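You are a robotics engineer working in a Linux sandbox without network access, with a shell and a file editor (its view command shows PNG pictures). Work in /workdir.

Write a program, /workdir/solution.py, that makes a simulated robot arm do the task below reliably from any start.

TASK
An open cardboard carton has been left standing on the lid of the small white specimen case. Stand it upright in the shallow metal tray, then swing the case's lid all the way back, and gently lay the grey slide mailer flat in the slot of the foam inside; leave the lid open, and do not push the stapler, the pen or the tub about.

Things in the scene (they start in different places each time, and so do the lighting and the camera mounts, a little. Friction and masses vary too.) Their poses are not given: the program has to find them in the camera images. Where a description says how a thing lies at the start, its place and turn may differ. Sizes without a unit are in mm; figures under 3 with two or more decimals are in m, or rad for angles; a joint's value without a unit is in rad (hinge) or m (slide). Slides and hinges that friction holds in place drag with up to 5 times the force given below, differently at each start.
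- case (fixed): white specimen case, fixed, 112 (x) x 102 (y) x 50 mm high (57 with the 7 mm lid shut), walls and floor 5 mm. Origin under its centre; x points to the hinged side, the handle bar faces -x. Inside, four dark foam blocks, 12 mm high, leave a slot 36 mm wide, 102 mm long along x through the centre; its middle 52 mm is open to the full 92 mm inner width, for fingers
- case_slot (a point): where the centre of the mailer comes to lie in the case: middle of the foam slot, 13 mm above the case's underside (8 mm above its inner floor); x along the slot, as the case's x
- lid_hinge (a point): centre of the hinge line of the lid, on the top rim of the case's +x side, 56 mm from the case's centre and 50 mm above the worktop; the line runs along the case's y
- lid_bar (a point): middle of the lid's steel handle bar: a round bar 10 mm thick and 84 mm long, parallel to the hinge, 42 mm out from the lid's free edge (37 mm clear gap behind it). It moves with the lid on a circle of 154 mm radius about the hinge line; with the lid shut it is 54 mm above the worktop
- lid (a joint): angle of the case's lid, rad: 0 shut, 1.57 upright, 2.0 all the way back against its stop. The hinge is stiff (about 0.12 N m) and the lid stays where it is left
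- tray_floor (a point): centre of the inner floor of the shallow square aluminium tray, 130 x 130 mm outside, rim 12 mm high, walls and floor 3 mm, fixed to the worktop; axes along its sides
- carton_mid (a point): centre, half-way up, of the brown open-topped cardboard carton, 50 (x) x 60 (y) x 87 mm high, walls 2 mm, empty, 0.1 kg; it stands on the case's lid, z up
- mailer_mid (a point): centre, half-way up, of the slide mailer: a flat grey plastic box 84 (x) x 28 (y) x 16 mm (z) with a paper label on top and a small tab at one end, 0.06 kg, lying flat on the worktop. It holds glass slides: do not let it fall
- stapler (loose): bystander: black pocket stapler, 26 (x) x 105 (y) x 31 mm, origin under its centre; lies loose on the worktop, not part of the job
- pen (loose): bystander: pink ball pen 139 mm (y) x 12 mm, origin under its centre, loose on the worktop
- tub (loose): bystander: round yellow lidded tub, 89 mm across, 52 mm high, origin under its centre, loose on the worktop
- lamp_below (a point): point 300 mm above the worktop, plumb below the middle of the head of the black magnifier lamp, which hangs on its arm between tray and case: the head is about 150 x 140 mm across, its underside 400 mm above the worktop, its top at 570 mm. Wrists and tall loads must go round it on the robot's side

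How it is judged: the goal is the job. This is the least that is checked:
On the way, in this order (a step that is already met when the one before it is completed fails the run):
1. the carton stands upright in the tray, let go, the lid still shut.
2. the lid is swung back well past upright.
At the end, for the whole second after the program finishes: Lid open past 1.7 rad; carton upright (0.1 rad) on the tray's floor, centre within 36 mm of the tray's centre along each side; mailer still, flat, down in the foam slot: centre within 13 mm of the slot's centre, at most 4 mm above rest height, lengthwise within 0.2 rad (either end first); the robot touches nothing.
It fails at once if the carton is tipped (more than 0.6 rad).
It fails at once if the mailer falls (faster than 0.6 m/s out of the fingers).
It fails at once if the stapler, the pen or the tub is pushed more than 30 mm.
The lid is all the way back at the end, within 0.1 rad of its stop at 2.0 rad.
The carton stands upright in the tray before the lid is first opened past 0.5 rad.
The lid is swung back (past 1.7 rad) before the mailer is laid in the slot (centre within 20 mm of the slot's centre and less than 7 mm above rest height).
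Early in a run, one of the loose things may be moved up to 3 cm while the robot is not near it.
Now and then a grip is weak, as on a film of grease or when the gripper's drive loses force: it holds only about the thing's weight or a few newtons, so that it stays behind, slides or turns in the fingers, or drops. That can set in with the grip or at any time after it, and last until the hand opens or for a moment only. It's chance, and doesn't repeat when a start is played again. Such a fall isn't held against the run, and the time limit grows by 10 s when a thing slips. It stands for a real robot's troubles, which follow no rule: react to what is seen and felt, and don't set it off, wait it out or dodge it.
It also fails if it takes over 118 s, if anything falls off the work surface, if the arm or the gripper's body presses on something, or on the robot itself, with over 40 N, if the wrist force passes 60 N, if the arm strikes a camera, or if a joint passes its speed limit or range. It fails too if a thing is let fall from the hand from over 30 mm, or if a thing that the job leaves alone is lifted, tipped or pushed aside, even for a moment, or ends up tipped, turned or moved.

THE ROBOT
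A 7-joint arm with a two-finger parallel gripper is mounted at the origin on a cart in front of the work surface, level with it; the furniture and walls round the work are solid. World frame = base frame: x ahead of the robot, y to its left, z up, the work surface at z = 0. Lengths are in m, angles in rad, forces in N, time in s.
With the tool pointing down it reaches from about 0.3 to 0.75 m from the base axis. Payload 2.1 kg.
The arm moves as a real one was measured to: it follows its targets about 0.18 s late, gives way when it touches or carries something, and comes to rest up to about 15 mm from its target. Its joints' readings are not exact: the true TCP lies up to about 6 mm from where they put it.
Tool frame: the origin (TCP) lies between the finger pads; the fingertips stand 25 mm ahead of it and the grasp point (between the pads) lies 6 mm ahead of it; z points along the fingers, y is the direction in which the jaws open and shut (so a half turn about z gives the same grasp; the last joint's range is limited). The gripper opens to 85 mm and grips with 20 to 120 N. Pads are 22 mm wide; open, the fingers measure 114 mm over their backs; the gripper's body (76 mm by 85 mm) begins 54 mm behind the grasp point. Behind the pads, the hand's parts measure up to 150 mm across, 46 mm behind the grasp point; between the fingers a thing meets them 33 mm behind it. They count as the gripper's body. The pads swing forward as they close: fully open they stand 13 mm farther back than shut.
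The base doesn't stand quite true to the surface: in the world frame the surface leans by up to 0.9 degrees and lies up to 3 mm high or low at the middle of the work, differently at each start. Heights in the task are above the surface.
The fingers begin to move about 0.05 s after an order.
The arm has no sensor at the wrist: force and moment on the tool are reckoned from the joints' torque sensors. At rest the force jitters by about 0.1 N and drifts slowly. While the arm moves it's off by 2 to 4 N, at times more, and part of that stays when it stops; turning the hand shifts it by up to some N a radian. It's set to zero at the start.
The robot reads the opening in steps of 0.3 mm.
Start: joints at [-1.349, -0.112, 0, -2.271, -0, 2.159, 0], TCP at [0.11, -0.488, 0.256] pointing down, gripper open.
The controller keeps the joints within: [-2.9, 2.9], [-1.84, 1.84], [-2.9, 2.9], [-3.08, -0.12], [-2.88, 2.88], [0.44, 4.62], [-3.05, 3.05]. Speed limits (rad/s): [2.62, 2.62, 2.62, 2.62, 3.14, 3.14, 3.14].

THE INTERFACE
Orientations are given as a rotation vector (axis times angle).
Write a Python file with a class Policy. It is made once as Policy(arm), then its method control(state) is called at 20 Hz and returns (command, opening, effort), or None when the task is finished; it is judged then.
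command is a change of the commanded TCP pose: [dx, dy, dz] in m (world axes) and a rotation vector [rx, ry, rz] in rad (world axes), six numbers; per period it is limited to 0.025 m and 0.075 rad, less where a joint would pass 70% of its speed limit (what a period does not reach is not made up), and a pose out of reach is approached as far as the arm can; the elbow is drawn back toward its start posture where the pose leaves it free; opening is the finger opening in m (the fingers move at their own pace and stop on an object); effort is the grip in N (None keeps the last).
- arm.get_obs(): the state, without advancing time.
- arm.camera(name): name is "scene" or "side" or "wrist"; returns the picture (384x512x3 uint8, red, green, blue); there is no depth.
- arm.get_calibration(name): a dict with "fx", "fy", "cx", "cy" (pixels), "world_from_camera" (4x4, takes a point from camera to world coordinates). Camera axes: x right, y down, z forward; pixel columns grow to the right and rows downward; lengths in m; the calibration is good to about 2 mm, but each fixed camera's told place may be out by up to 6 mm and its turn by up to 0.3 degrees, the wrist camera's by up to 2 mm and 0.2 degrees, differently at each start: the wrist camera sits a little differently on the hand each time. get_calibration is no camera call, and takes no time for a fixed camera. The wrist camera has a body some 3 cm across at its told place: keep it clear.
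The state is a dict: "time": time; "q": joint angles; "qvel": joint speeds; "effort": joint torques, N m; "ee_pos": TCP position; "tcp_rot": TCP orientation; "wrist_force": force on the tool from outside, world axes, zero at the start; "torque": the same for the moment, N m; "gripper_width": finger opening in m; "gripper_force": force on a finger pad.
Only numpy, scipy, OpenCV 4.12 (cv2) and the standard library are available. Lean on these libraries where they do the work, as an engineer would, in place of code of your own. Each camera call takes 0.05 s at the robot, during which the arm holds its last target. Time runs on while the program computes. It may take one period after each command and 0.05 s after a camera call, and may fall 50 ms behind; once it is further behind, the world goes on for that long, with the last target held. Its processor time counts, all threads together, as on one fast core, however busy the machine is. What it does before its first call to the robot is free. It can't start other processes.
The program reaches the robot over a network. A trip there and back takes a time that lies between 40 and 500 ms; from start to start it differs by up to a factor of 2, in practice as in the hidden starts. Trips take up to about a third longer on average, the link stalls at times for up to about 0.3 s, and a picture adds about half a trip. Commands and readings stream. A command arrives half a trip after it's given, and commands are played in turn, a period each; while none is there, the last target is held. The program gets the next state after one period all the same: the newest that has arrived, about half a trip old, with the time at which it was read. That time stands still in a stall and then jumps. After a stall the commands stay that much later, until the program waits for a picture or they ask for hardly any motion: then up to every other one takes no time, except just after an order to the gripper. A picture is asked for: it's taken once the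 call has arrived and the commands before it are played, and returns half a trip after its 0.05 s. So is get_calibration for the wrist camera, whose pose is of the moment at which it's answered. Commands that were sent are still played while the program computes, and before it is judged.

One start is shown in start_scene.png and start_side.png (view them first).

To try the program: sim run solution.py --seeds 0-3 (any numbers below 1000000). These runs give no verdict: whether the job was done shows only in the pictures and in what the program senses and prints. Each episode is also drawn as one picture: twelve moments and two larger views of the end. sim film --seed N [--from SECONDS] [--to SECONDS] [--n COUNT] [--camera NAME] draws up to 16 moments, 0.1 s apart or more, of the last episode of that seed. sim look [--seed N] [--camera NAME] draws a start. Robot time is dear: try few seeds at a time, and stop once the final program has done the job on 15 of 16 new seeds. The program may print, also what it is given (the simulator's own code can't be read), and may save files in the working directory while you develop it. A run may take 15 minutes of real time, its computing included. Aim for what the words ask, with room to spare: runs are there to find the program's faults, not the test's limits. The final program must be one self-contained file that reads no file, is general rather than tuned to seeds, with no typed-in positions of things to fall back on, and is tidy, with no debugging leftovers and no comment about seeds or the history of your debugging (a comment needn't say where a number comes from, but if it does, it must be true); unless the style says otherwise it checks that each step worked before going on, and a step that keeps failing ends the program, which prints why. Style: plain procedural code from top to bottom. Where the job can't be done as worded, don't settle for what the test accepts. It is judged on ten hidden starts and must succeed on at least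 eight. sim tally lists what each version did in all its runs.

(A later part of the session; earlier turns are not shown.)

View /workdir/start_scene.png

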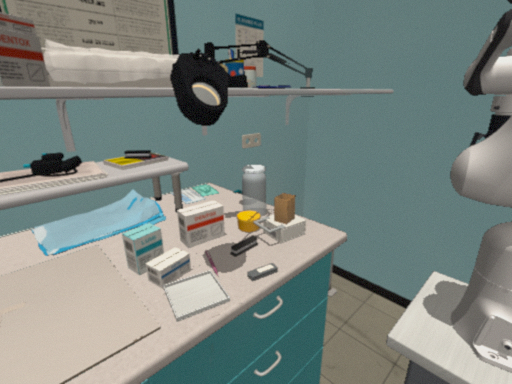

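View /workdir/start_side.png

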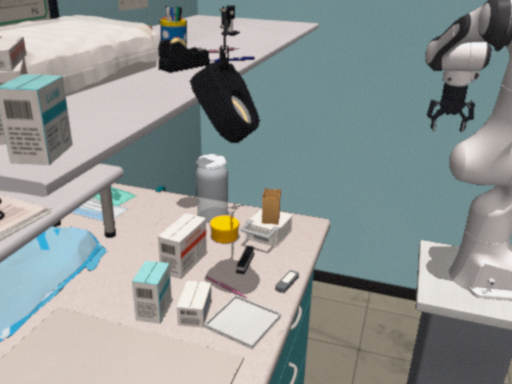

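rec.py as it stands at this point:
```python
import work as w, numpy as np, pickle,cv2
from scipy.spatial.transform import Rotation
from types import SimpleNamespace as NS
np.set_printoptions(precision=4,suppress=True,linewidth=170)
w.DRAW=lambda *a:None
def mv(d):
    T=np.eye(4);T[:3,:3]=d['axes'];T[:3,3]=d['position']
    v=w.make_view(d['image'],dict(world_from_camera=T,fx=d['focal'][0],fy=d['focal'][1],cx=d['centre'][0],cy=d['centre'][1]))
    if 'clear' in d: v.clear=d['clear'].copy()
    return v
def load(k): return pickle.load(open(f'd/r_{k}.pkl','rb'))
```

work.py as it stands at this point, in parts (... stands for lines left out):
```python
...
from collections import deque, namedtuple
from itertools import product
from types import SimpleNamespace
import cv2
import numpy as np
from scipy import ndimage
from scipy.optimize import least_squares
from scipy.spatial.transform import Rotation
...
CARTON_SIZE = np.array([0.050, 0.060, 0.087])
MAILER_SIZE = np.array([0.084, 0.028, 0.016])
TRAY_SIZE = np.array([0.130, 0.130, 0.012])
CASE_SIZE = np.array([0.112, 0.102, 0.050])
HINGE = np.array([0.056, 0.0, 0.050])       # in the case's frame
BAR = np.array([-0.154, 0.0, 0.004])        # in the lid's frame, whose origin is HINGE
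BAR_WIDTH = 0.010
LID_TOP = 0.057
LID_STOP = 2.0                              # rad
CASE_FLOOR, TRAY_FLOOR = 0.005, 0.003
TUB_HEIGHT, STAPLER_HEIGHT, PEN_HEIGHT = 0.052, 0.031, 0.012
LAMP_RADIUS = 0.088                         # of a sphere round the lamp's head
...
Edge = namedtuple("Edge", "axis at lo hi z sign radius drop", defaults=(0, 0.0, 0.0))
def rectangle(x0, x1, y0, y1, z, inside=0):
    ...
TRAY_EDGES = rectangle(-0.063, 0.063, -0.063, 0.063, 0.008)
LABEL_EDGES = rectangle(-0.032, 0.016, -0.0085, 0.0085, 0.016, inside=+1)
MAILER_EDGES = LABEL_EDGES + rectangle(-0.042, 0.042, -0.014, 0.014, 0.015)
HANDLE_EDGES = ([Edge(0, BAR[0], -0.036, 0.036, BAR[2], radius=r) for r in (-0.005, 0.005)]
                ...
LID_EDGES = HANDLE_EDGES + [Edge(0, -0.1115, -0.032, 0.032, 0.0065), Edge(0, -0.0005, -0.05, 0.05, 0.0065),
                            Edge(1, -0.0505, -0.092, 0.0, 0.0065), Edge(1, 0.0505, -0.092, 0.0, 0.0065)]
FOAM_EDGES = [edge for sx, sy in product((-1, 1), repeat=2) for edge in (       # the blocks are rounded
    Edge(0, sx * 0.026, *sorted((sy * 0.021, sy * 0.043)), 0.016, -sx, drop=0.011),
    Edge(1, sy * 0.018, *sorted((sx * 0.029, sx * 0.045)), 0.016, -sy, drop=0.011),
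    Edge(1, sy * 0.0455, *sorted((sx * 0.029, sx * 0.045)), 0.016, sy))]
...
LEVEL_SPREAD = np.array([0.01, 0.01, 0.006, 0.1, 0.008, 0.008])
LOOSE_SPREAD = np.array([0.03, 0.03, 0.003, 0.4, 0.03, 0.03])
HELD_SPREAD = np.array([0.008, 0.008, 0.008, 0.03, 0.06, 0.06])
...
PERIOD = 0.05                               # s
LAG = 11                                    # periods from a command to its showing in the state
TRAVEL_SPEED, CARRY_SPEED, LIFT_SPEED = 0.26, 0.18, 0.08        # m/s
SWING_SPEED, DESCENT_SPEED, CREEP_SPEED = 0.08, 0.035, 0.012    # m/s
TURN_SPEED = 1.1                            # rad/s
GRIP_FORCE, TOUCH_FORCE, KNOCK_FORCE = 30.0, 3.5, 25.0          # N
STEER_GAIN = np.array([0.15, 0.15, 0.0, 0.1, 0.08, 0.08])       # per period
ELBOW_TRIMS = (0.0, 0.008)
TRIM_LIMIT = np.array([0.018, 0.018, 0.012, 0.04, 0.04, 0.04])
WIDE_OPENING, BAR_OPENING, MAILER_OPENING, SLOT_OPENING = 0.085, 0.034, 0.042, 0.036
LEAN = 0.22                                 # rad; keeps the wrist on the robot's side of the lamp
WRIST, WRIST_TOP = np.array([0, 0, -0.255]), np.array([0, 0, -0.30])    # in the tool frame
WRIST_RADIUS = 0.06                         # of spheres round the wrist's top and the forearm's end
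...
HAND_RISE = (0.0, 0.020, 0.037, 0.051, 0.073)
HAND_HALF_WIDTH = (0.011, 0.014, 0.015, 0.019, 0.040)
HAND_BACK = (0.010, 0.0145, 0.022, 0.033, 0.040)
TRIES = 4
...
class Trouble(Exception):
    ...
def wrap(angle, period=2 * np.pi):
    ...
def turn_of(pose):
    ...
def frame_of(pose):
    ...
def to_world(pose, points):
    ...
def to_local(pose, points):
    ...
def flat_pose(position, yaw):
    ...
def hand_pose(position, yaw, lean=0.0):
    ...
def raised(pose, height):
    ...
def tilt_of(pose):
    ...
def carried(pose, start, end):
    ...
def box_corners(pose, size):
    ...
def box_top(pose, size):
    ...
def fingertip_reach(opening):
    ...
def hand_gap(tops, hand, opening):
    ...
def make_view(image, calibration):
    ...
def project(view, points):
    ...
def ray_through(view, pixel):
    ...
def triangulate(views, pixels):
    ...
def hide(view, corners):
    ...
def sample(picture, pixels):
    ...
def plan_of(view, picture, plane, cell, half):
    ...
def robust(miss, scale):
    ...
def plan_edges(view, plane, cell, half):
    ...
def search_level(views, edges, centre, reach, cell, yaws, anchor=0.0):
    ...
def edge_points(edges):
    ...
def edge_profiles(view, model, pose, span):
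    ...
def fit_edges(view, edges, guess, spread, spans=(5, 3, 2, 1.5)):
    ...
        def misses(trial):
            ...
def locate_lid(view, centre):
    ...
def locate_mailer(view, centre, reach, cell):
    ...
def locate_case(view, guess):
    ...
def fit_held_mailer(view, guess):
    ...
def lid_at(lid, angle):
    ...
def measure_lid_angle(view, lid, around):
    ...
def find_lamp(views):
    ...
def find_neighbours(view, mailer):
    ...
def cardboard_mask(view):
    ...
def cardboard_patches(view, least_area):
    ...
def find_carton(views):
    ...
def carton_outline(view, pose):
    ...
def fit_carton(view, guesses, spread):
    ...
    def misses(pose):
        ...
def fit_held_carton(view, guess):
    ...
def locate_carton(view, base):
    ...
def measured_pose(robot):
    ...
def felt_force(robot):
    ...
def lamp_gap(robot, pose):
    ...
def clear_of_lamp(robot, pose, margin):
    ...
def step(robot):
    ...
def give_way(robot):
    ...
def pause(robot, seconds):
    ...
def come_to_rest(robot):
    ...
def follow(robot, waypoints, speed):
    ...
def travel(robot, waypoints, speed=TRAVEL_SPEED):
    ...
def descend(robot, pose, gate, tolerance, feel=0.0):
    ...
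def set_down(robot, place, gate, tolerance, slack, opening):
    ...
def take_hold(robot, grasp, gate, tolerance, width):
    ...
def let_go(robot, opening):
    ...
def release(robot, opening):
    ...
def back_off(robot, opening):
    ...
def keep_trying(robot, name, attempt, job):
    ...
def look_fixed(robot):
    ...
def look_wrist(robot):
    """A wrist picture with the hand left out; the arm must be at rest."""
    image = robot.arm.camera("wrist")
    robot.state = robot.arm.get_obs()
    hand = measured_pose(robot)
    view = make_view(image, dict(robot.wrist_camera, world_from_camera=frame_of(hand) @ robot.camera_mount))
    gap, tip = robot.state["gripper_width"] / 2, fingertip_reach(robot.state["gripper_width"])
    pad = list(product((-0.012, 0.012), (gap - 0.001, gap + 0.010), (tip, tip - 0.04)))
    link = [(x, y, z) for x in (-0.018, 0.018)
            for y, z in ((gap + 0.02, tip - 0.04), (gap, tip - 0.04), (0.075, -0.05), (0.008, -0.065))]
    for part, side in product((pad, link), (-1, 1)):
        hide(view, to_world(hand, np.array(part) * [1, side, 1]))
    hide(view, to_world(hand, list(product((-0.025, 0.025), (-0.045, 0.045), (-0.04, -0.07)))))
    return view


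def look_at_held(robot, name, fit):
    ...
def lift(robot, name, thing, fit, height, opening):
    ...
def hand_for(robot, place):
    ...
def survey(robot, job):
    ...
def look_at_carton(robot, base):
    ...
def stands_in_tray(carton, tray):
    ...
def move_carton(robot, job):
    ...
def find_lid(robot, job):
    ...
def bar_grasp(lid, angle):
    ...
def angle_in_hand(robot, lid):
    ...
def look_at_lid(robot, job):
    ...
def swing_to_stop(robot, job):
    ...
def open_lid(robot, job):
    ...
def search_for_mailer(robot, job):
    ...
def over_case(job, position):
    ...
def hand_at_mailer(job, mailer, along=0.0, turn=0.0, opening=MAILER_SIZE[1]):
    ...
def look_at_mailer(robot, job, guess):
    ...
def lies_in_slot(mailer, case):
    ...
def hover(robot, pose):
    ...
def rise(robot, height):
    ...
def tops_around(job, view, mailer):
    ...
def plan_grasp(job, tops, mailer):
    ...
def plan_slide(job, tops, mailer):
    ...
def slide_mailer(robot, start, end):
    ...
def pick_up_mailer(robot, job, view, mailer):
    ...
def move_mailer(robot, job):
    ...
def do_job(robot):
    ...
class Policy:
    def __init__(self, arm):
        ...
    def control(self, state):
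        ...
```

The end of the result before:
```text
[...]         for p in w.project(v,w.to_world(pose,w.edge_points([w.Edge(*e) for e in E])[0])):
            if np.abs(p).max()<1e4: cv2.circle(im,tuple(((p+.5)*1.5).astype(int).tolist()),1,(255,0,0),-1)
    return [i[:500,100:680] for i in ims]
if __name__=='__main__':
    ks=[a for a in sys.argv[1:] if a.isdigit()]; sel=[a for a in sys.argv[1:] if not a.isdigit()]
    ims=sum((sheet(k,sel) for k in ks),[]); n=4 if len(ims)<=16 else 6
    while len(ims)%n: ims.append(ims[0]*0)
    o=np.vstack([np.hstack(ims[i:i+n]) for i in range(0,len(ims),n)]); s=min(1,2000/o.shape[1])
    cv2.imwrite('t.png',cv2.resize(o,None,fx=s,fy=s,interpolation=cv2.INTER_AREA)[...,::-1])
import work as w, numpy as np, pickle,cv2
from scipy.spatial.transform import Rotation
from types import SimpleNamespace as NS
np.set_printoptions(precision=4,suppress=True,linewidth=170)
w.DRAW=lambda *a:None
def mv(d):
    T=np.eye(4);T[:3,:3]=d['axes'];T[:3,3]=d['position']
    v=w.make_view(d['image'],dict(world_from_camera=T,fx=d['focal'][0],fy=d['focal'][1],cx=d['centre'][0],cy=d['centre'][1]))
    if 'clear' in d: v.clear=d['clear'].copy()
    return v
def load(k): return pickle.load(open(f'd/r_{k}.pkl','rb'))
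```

```bash
cd /workdir && sed -n '758,792p;998,1100p' work.py; cat pk.py log.py; sim tally | tail -30
```

View /workdir/start_scene.png

```text
                                           np.arange(0, np.pi / 2, 0.09))
            print("  survey", robot.lamp, job.carton_base, job.tray, "%.2f" % score)  #DBG
            if score < 0.6:
                raise Trouble("the tray was not recognised")
            return
        except Trouble as trouble:
            print(f"survey: {trouble}")
    raise Trouble(f"the survey failed {TRIES} times")


def look_at_carton(robot, base):
    robot.opening = WIDE_OPENING
    above = hand_pose(base + [0, 0, 0.155], 0.0, LEAN)
    yield from travel(robot, [np.r_[robot.goal[:2], max(robot.goal[2], above[2]), robot.goal[3:]], above])
    return locate_carton(look_wrist(robot), base)


def stands_in_tray(carton, tray):
    return np.abs(to_local(tray, carton[:3])[:2]).max() < 0.018 and tilt_of(carton) < 0.08


def move_carton(robot, job):
    job.safe_opening = WIDE_OPENING
    if not robot.held:
        base = find_carton(look_fixed(robot)) if job.carton_base is None else job.carton_base
        job.carton_base = None
        carton = job.carton = yield from look_at_carton(robot, base)
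        if stands_in_tray(carton, job.tray):
            return
        yaw = wrap(carton[3], np.pi / 2)
        width = CARTON_SIZE[1] if abs(wrap(yaw - carton[3], np.pi)) < 0.1 else CARTON_SIZE[0]
        grasp = hand_pose(to_world(carton, [0, 0, CARTON_SIZE[2] - 0.014]), yaw, LEAN)
        yield from travel(robot, [raised(grasp, 0.06)])
        yield from take_hold(robot, grasp, 0.034, 0.006, width)
        yield from lift(robot, "carton", carton, fit_held_carton, 0.02, WIDE_OPENING)
            print("  room %.4f %.3f" % (room, opening))  #DBG
    job.mailer = mailer
    job.safe_opening = robot.opening = opening
    yield from hover(robot, grasp)
    yield from take_hold(robot, grasp, 0.018, 0.003 if opening == MAILER_OPENING else 0.002, MAILER_SIZE[1])
    yield from lift(robot, "mailer", mailer, fit_held_mailer, 0.022, opening)


def move_mailer(robot, job):
    if not robot.held:
        job.safe_opening = WIDE_OPENING
        guess = (yield from search_for_mailer(robot, job)) if job.mailer is None else job.mailer
        job.mailer = None
        view, mailer = yield from look_at_mailer(robot, job, guess)
        if lies_in_slot(mailer, job.case):
            return
        yield from pick_up_mailer(robot, job, view, mailer)

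    # Carry it over the loose things and the case's wall, with the camera away from the lid.
    job.safe_opening = SLOT_OPENING
    half_turns = round((robot.held.thing[3] - robot.held.hand[3]) / np.pi)
    slot = flat_pose(job.case[:3] + [0, 0, CASE_FLOOR], job.case[3] + half_turns * np.pi)
    place = hand_for(robot, slot)
    try:
        yield from travel(robot, [np.r_[robot.goal[:2], place[2] + 0.065, robot.goal[3:]], raised(place, 0.065)], CARRY_SPEED)
        view, _, _ = look_at_held(robot, "mailer", fit_held_mailer)
        hide(view, box_corners(robot.held.thing, MAILER_SIZE + [0.008, 0.003, 0.001]))
        job.case = locate_case(view, job.case)
        slot = flat_pose(job.case[:3] + [0, 0, CASE_FLOOR], job.case[3] + half_turns * np.pi)
        yield from set_down(robot, hand_for(robot, slot), 0.018, 0.002, 0.006, SLOT_OPENING)
    finally:
        # Should it have fallen, it lies below where the hand is now.
        below = np.r_[robot.state["ee_pos"][:2], 0.0]
        job.mailer = flat_pose(below + [0, 0, 0.01 * over_case(job, below)], measured_pose(robot)[3])
    yield from follow(robot, [raised(robot.goal, 0.05)], LIFT_SPEED)
    _, job.mailer = yield from look_at_mailer(robot, job, slot)
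    if not lies_in_slot(job.mailer, job.case):
        raise Trouble("the mailer does not lie in the slot")


def do_job(robot):
    yaw, pitch, roll = Rotation.from_rotvec(robot.state["tcp_rot"]).as_euler("ZYX")
    robot.goal = robot.sent = np.r_[robot.state["ee_pos"], yaw, pitch, roll % (2 * np.pi)]
    robot.wrist_camera = robot.arm.get_calibration("wrist")
    robot.camera_mount = np.linalg.inv(frame_of(robot.goal)) @ robot.wrist_camera["world_from_camera"]
    job = SimpleNamespace(lid_angle=0.0, lid_seen=True, mailer=None, searches=0)
    try:
        survey(robot, job)
        yield from keep_trying(robot, "moving the carton", move_carton, job)
        yield from keep_trying(robot, "finding the lid", find_lid, job)
        yield from keep_trying(robot, "opening the lid", open_lid, job)
        yield from keep_trying(robot, "moving the mailer", move_mailer, job)
        print(f"Done after {robot.state['time']:.0f} s.")
    except Trouble as trouble:
        print(f"Stopped: {trouble}.")


class Policy:
    def __init__(self, arm):
        self.robot = SimpleNamespace(arm=arm, trim=np.zeros(6), opening=WIDE_OPENING, held=None,
                                     forces=deque(maxlen=3), guarded=True)
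        self.commands = do_job(self.robot)

    def control(self, state):
        self.robot.state = state
        return next(self.commands, None)
import sys,pickle,numpy as np
for k in sys.argv[1:]:
    L=pickle.load(open(f'd/r_{k}.pkl','rb'))['log']
    t=np.array([l[0]['time'] for l in L]);F=np.array([l[0]['wrist_force'] for l in L]);n=np.linalg.norm(F,axis=1)
    print(k,' '.join('%d:%.0f'%(a,n[(t>=a)&(t<a+2)].max()) for a in range(0,int(t[-1]),2) if ((t>=a)&(t<a+2)).any()))
import sys,pickle,numpy as np,work as w
from scipy.spatial.transform import Rotation
np.set_printoptions(precision=1,suppress=True,linewidth=200,floatmode='fixed')
R=pickle.load(open(f'd/r_{sys.argv[1]}.pkl','rb'));a,b,n=map(float,sys.argv[2:5])
for s,g,t,o in R['log'][::int(n)]:
    if a<=s['time']<=b: print('%.2f'%s['time'],g[:3]*1000,'err',np.r_[s['ee_pos']-g[:3],w.wrap(Rotation.from_rotvec(s['tcp_rot']).as_euler('ZYX')-g[3:])]*1000,'trim',t*1000,'F',s['wrist_force'],'w %.1f %.0f'%(s['gripper_width']*1000,s['gripper_force']),np.int32(s['qvel'][[1,3,5]]*1000))
version 1, probe0.py: 6 runs, on seeds 0-5; peak wrist force 0 N, highest fall 0 mm, largest shift of a thing to be left alone 0 mm
version 2, probe1.py: 8 runs, on seeds 0-7; peak wrist force 1 N, highest fall 0 mm, largest shift of a thing to be left alone 0 mm
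version 3, probe0.py: 24 runs, on seeds 8-31; peak wrist force 0 N, highest fall 0 mm, largest shift of a thing to be left alone 0 mm
version 4, dev.py: 1 runs, on seeds 0; peak wrist force 1 N, highest fall 0 mm, largest shift of a thing to be left alone 0 mm
version 5, dev.py: 1 runs, on seeds 0; peak wrist force 11 N, highest fall 0 mm, largest shift of a thing to be left alone 0 mm
version 6, dev.py: 3 runs, on seeds 1-3; peak wrist force 22 N, highest fall 0 mm, largest shift of a thing to be left alone 0 mm
version 7, dev.py: 4 runs, on seeds 4-7; peak wrist force 15 N, highest fall 0 mm, largest shift of a thing to be left alone 5 mm
version 8, dev.py: 4 runs, on seeds 8-11; peak wrist force 14 N, highest fall 0 mm, largest shift of a thing to be left alone 5 mm
version 9, dev.py: 4 runs, on seeds 8,12-14; peak wrist force 14 N, highest fall 0 mm, largest shift of a thing to be left alone 12 mm
The program as it stands hasn't run.
```

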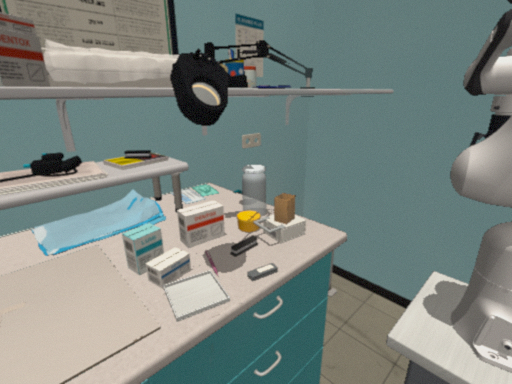

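```bash
cd /workdir && python3 - <<'E'
s=open('work.py').read()
s=s.replace("""    hide(view, to_world(hand, list(product((-0.025, 0.025), (-0.045, 0.045), (-0.04, -0.07)))))
""","""    view.clear[round(0.84 * len(image)):] = 0       # the gripper's body
""")
open('work.py','w').write(s)
E
cat > nb.py <<'E'
from rec import *
import sys
ims=[]
for k in sys.argv[1:]:
    R=load(k)
    ms=[d for d in R['draw'] if d[3]=='mailer'][:2]
    allp=[]
    for v,E,pose,name,t in ms:
        v=mv(v); v.clear[322:]=0
        im=cv2.resize(v.image,None,fx=1.8,fy=1.8)
        p=w.find_neighbours(v,pose); allp.append(p)
        for q,z in zip(w.project(v,p),p[:,2]):
            cv2.circle(im,(int(q[0]*1.8),int(q[1]*1.8)),1,(255,0,0) if z>.045 else (0,0,255) if z>.025 else (0,255,0),-1)
        ims.append(im)
    pl=np.full((691,691,3),255,np.uint8)
    for (v,E,pose,name,t),p,c in zip(ms,allp,((255,0,0),(0,0,255))):
        for x,y,z in w.to_local(pose,p): cv2.circle(pl,(int(345-y*2000)+(c[0]>0),int(345-x*2000)),1,c,-1)
    cv2.rectangle(pl,(345-28,345-84),(345+28,345+84),(0,0,0))
    ims.append(pl)
o=np.vstack([np.hstack(ims[i:i+3]) for i in range(0,len(ims),3)]);s=min(1,2000/o.shape[1])
cv2.imwrite('t.png',cv2.resize(o,None,fx=s,fy=s,interpolation=cv2.INTER_AREA)[...,::-1])
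E
python3 nb.py 67010 66617
```

View /workdir/t.png

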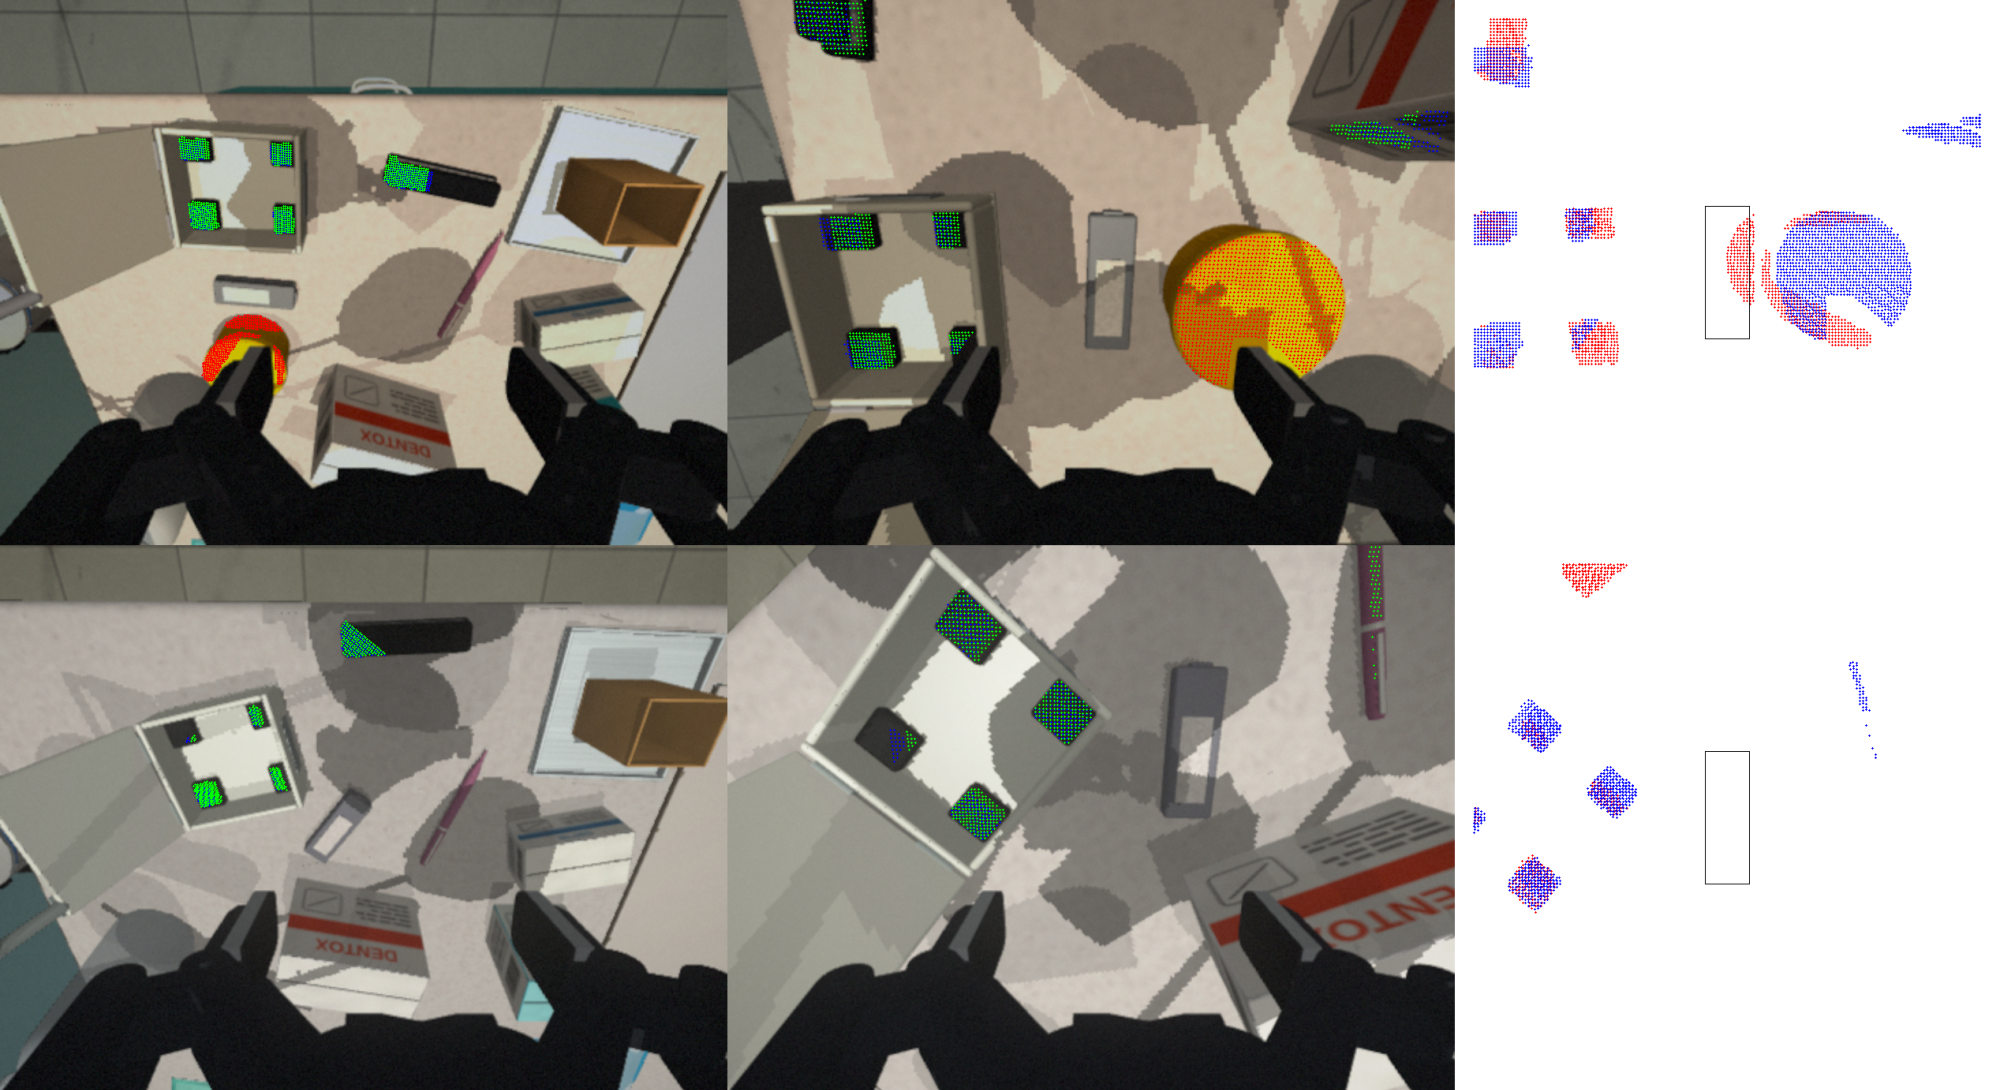

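```bash
cd /workdir && cat > gf.py <<'E'
import sys,pickle,numpy as np
for k in sys.argv[1:]:
    L=pickle.load(open(f'd/r_{k}.pkl','rb'))['log']
    out=[];cur=[]
    for s,g,t,o in L:
        if o==0 : cur.append((s['time'],s['gripper_force'],s['gripper_width']*1000))
        elif cur: out.append(cur);cur=[]
    print(k)
    for c in out: print('   %.1f'%c[0][0],'w %.1f..%.1f'%(c[min(20,len(c)-1)][2],c[-1][2]),' '.join('%.0f'%f for _,f,_ in c[::8]))
E
python3 gf.py 64622 66881 64493 65943 67350 67181 67666 65121 67010 68465 66860 67609 66852 66617 66812
```

```text
64622
   10.1 w 59.6..59.6 0 33 33 32 32 32 32 32 32 32 32 32 32 32 32 32 32 32 32 32 32
   31.7 w 8.9..8.9 0 36 36 35 35 34 33 33 32 32 32 31 31 31 31 31 31 31 31
   53.5 w 27.1..27.1 0 30 30 30 30 30 30 30 30 30 30 30 30 30 30 30 30 30 30 30 30 30 30 30 30 30
66881
   9.6 w 49.7..49.7 0 33 33 32 32 32 32 32 32 32 32 32 32 32 32 32 32 32 32 32 33 33
   30.4 w 8.9..8.9 0 36 36 35 35 34 33 33 32 32 32 31 32 32 32 33
   49.9 w 27.1..27.1 0 31 31 31 31 31 31 31 31 31 31 31 31 31 31 31 31 31 31 31 31
64493
   10.7 w 49.7..49.7 0 32 32 32 32 32 32 32 32 32 32 32 32 32 32 32 32 32 32 32
   33.0 w 8.9..8.9 0 36 36 36 35 35 34 33 33 32 32 32 32 32 33 34 34
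   55.7 w 27.1..27.1 0 31 31 30 30 30 30 30 30 30 30 31 31 31 31 31 31 31
   73.5 w 27.1..27.1 0 31 31 31 31 31 31 31 31 31 31 31 31 31 31 31 31 31 31 31 31 31 31 31 31 31 31
65943
   10.0 w 59.6..59.6 0 33 33 33 33 33 33 33 33 33 33 33 33 33 33 33 33 33 33 33 33 33 33
   33.4 w 8.9..8.9 0 36 36 35 34 34 33 32 32 31 31 30 31 31 31 32 32
   54.2 w 27.1..27.1 0 30 30 30 30 30 30 30 30 30 30 30 30 30 30 30 30 30 30 30 30 30 30 30 30 30
67350
   9.3 w 59.6..59.6 0 33 33 33 33 33 33 33 33 33 33 33 33 33 33 33 33 33 33 33 33 33 33 33
   32.6 w 8.9..8.9 0 36
   41.3 w 8.9..8.9 0 35 35 35 34 34 33 32 32 31 31 32 33 34 34 34
   62.5 w 27.1..27.1 0 30 30 30 30 30 30 30 30 30 30 30 30 30 30 30 30 30 30 30 30 30 30 30 30 30 30
67181
   10.9 w 59.6..59.6 0 33 26 25 25 25 25 25 25 25 25 25 25 25 25 25 25 25 25 25 25 26
   32.1 w 8.9..8.9 0 36 36 35 35 35 34 33 32 32 32 32 32 32 32 32 33 33
   52.8 w 27.1..27.1 0 31 31 31 31 31 31 31 31 31 31 31 31 31 31 31 31 31 31 31 31 31
67666
   10.0 w 59.6..59.6 0 33 33 33 33 33 33 33 33 33 33 33 33 33 33 33 33 33 33 33 33 33
   31.2 w 8.9..8.9 0 36 36 35 35 34 33 32 32 31 30 31 32 32 32 32 33
   51.5 w 27.8..0.0 0 30 4 0
   60.7 w 27.1..27.1 0 30 30 30 30 30 30 30 30 30 30 30 30 30 30 30 30 30 30 30 30 30 30 30 30 30 30
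65121
   9.4 w 59.6..59.6 0 33 33 33 33 33 33 33 33 33 33 33 33 33 33 33 33 33 33 33 33 33
   30.8 w 8.9..8.9 0 36 36 35 34 33 33 32 32 32 30 31 32 32 32 33
   50.6 w 27.1..27.1 0 30 30 30 30 30 30 30 30 30 30 30 30 30 30 30 30 30 30 30 30 30 30 30 31
67010
   11.0 w 59.9..59.9 0 7
   21.6 w 59.6..59.6 0 33 33 32 32 32 32 32 32 32 32 32 32 32 32 32 32 32 33 33
   41.2 w 8.9..8.9 0 30 30 30 29 29 29 29 29 29 29 31 30 30 30 31 31
   69.0 w 26.8..26.8 2 31 31 30 30 30 30 30 30 30 30 30 30 30 30 30 30 31
68465
   10.0 w 59.6..59.6 0 33 33 32 32 32 32 32 32 32 32 32 32 32 32 32 32 32 32 32 33 33
   31.0 w 8.9..8.9 0 30 30 30 29 29 29 29 29 29 30 31 32 32 32 32
   50.3 w 27.1..27.1 0 31 31 31 31 31 31 31 31 31 31 31 31 31 31 31 31 31 31
66860
   10.8 w 59.6..59.6 0 32 32 32 32 32 32 32 32 32 32 32 32 32 32 33 33 33 33 33 33 33
   32.6 w 8.9..8.9 0 31 31 30 30 30 29 29 29 30 30 29 29 29 30 30
   54.2 w 27.1..27.1 0 31 31 31 31 31 31 31 31 31 31 31 31 31 31 31 31 31 31 31 31
67609
   10.6 w 59.6..59.6 0 33 33 32 33 33 33 33 33 33 33 33 33 33 33 33 33 33 33 33 33 33
   33.8 w 8.9..8.9 0 31 31 30 29 29 29 29 29 29 29 29 31 32 32 32 32
   56.3 w 27.1..27.1 0 31 31 31 31 31 31 31 31 31 31 31 31 31 31 31 31 31 31 31
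66852
   10.8 w 59.9..59.9 0 10 10 10 10 11 10 10 10 10
   24.6 w 59.6..59.6 0 33 33 32 33 32 33 33 33 33 33 33 33 33 33 33 33 33 33 33 33 33 33
   47.1 w 8.9..8.6 0 30 30 30 29 29 29 29 29 29 30 30 30 31 31 31
   67.1 w 27.1..27.1 0 30 30 30 30 30 30 30 30 31
   80.1 w 27.1..27.1 0 31 31 31 31 31 31 31 31 31
   93.0 w 27.1..27.1 0 31 31 31 31 31 31 31 31 31
   105.9 w 27.1..27.1 0 31 31 30 30 30 30 30 31
66617
   10.2 w 59.6..59.6 0 33 33 33 33 33 33 33 33 33 33 33 33 33 33 33 33 33
   30.8 w 8.9..8.9 0 30 30 30 29 29 29 29 29 29 30 30 30 31 31 31 31
   50.6 w 27.1..27.1 0 31 31 31 31 31 31 31 31 31 31 31 31 31 31 31 31 31 31
66812
   10.4 w 59.9..59.9 0 6
   19.7 w 59.6..59.6 0 33 33 33 33 33 33 33 33 33 33 33 33 33 33 33 33 33 33 33
   39.8 w 8.9..8.9 0 30 30 30 30 29 29 29 29 30 30 30 31 31 32 32
   59.2 w 26.8..26.8 0 31 25 34 34 34 34 35 35
   71.7 w 27.8..27.8 0 11
   80.0 w 27.1..27.1 0 31 31 31 31 31 31 31 31 31
   92.5 w 27.1..27.1 0 31 30 30 30 30 30 30 31 31
```

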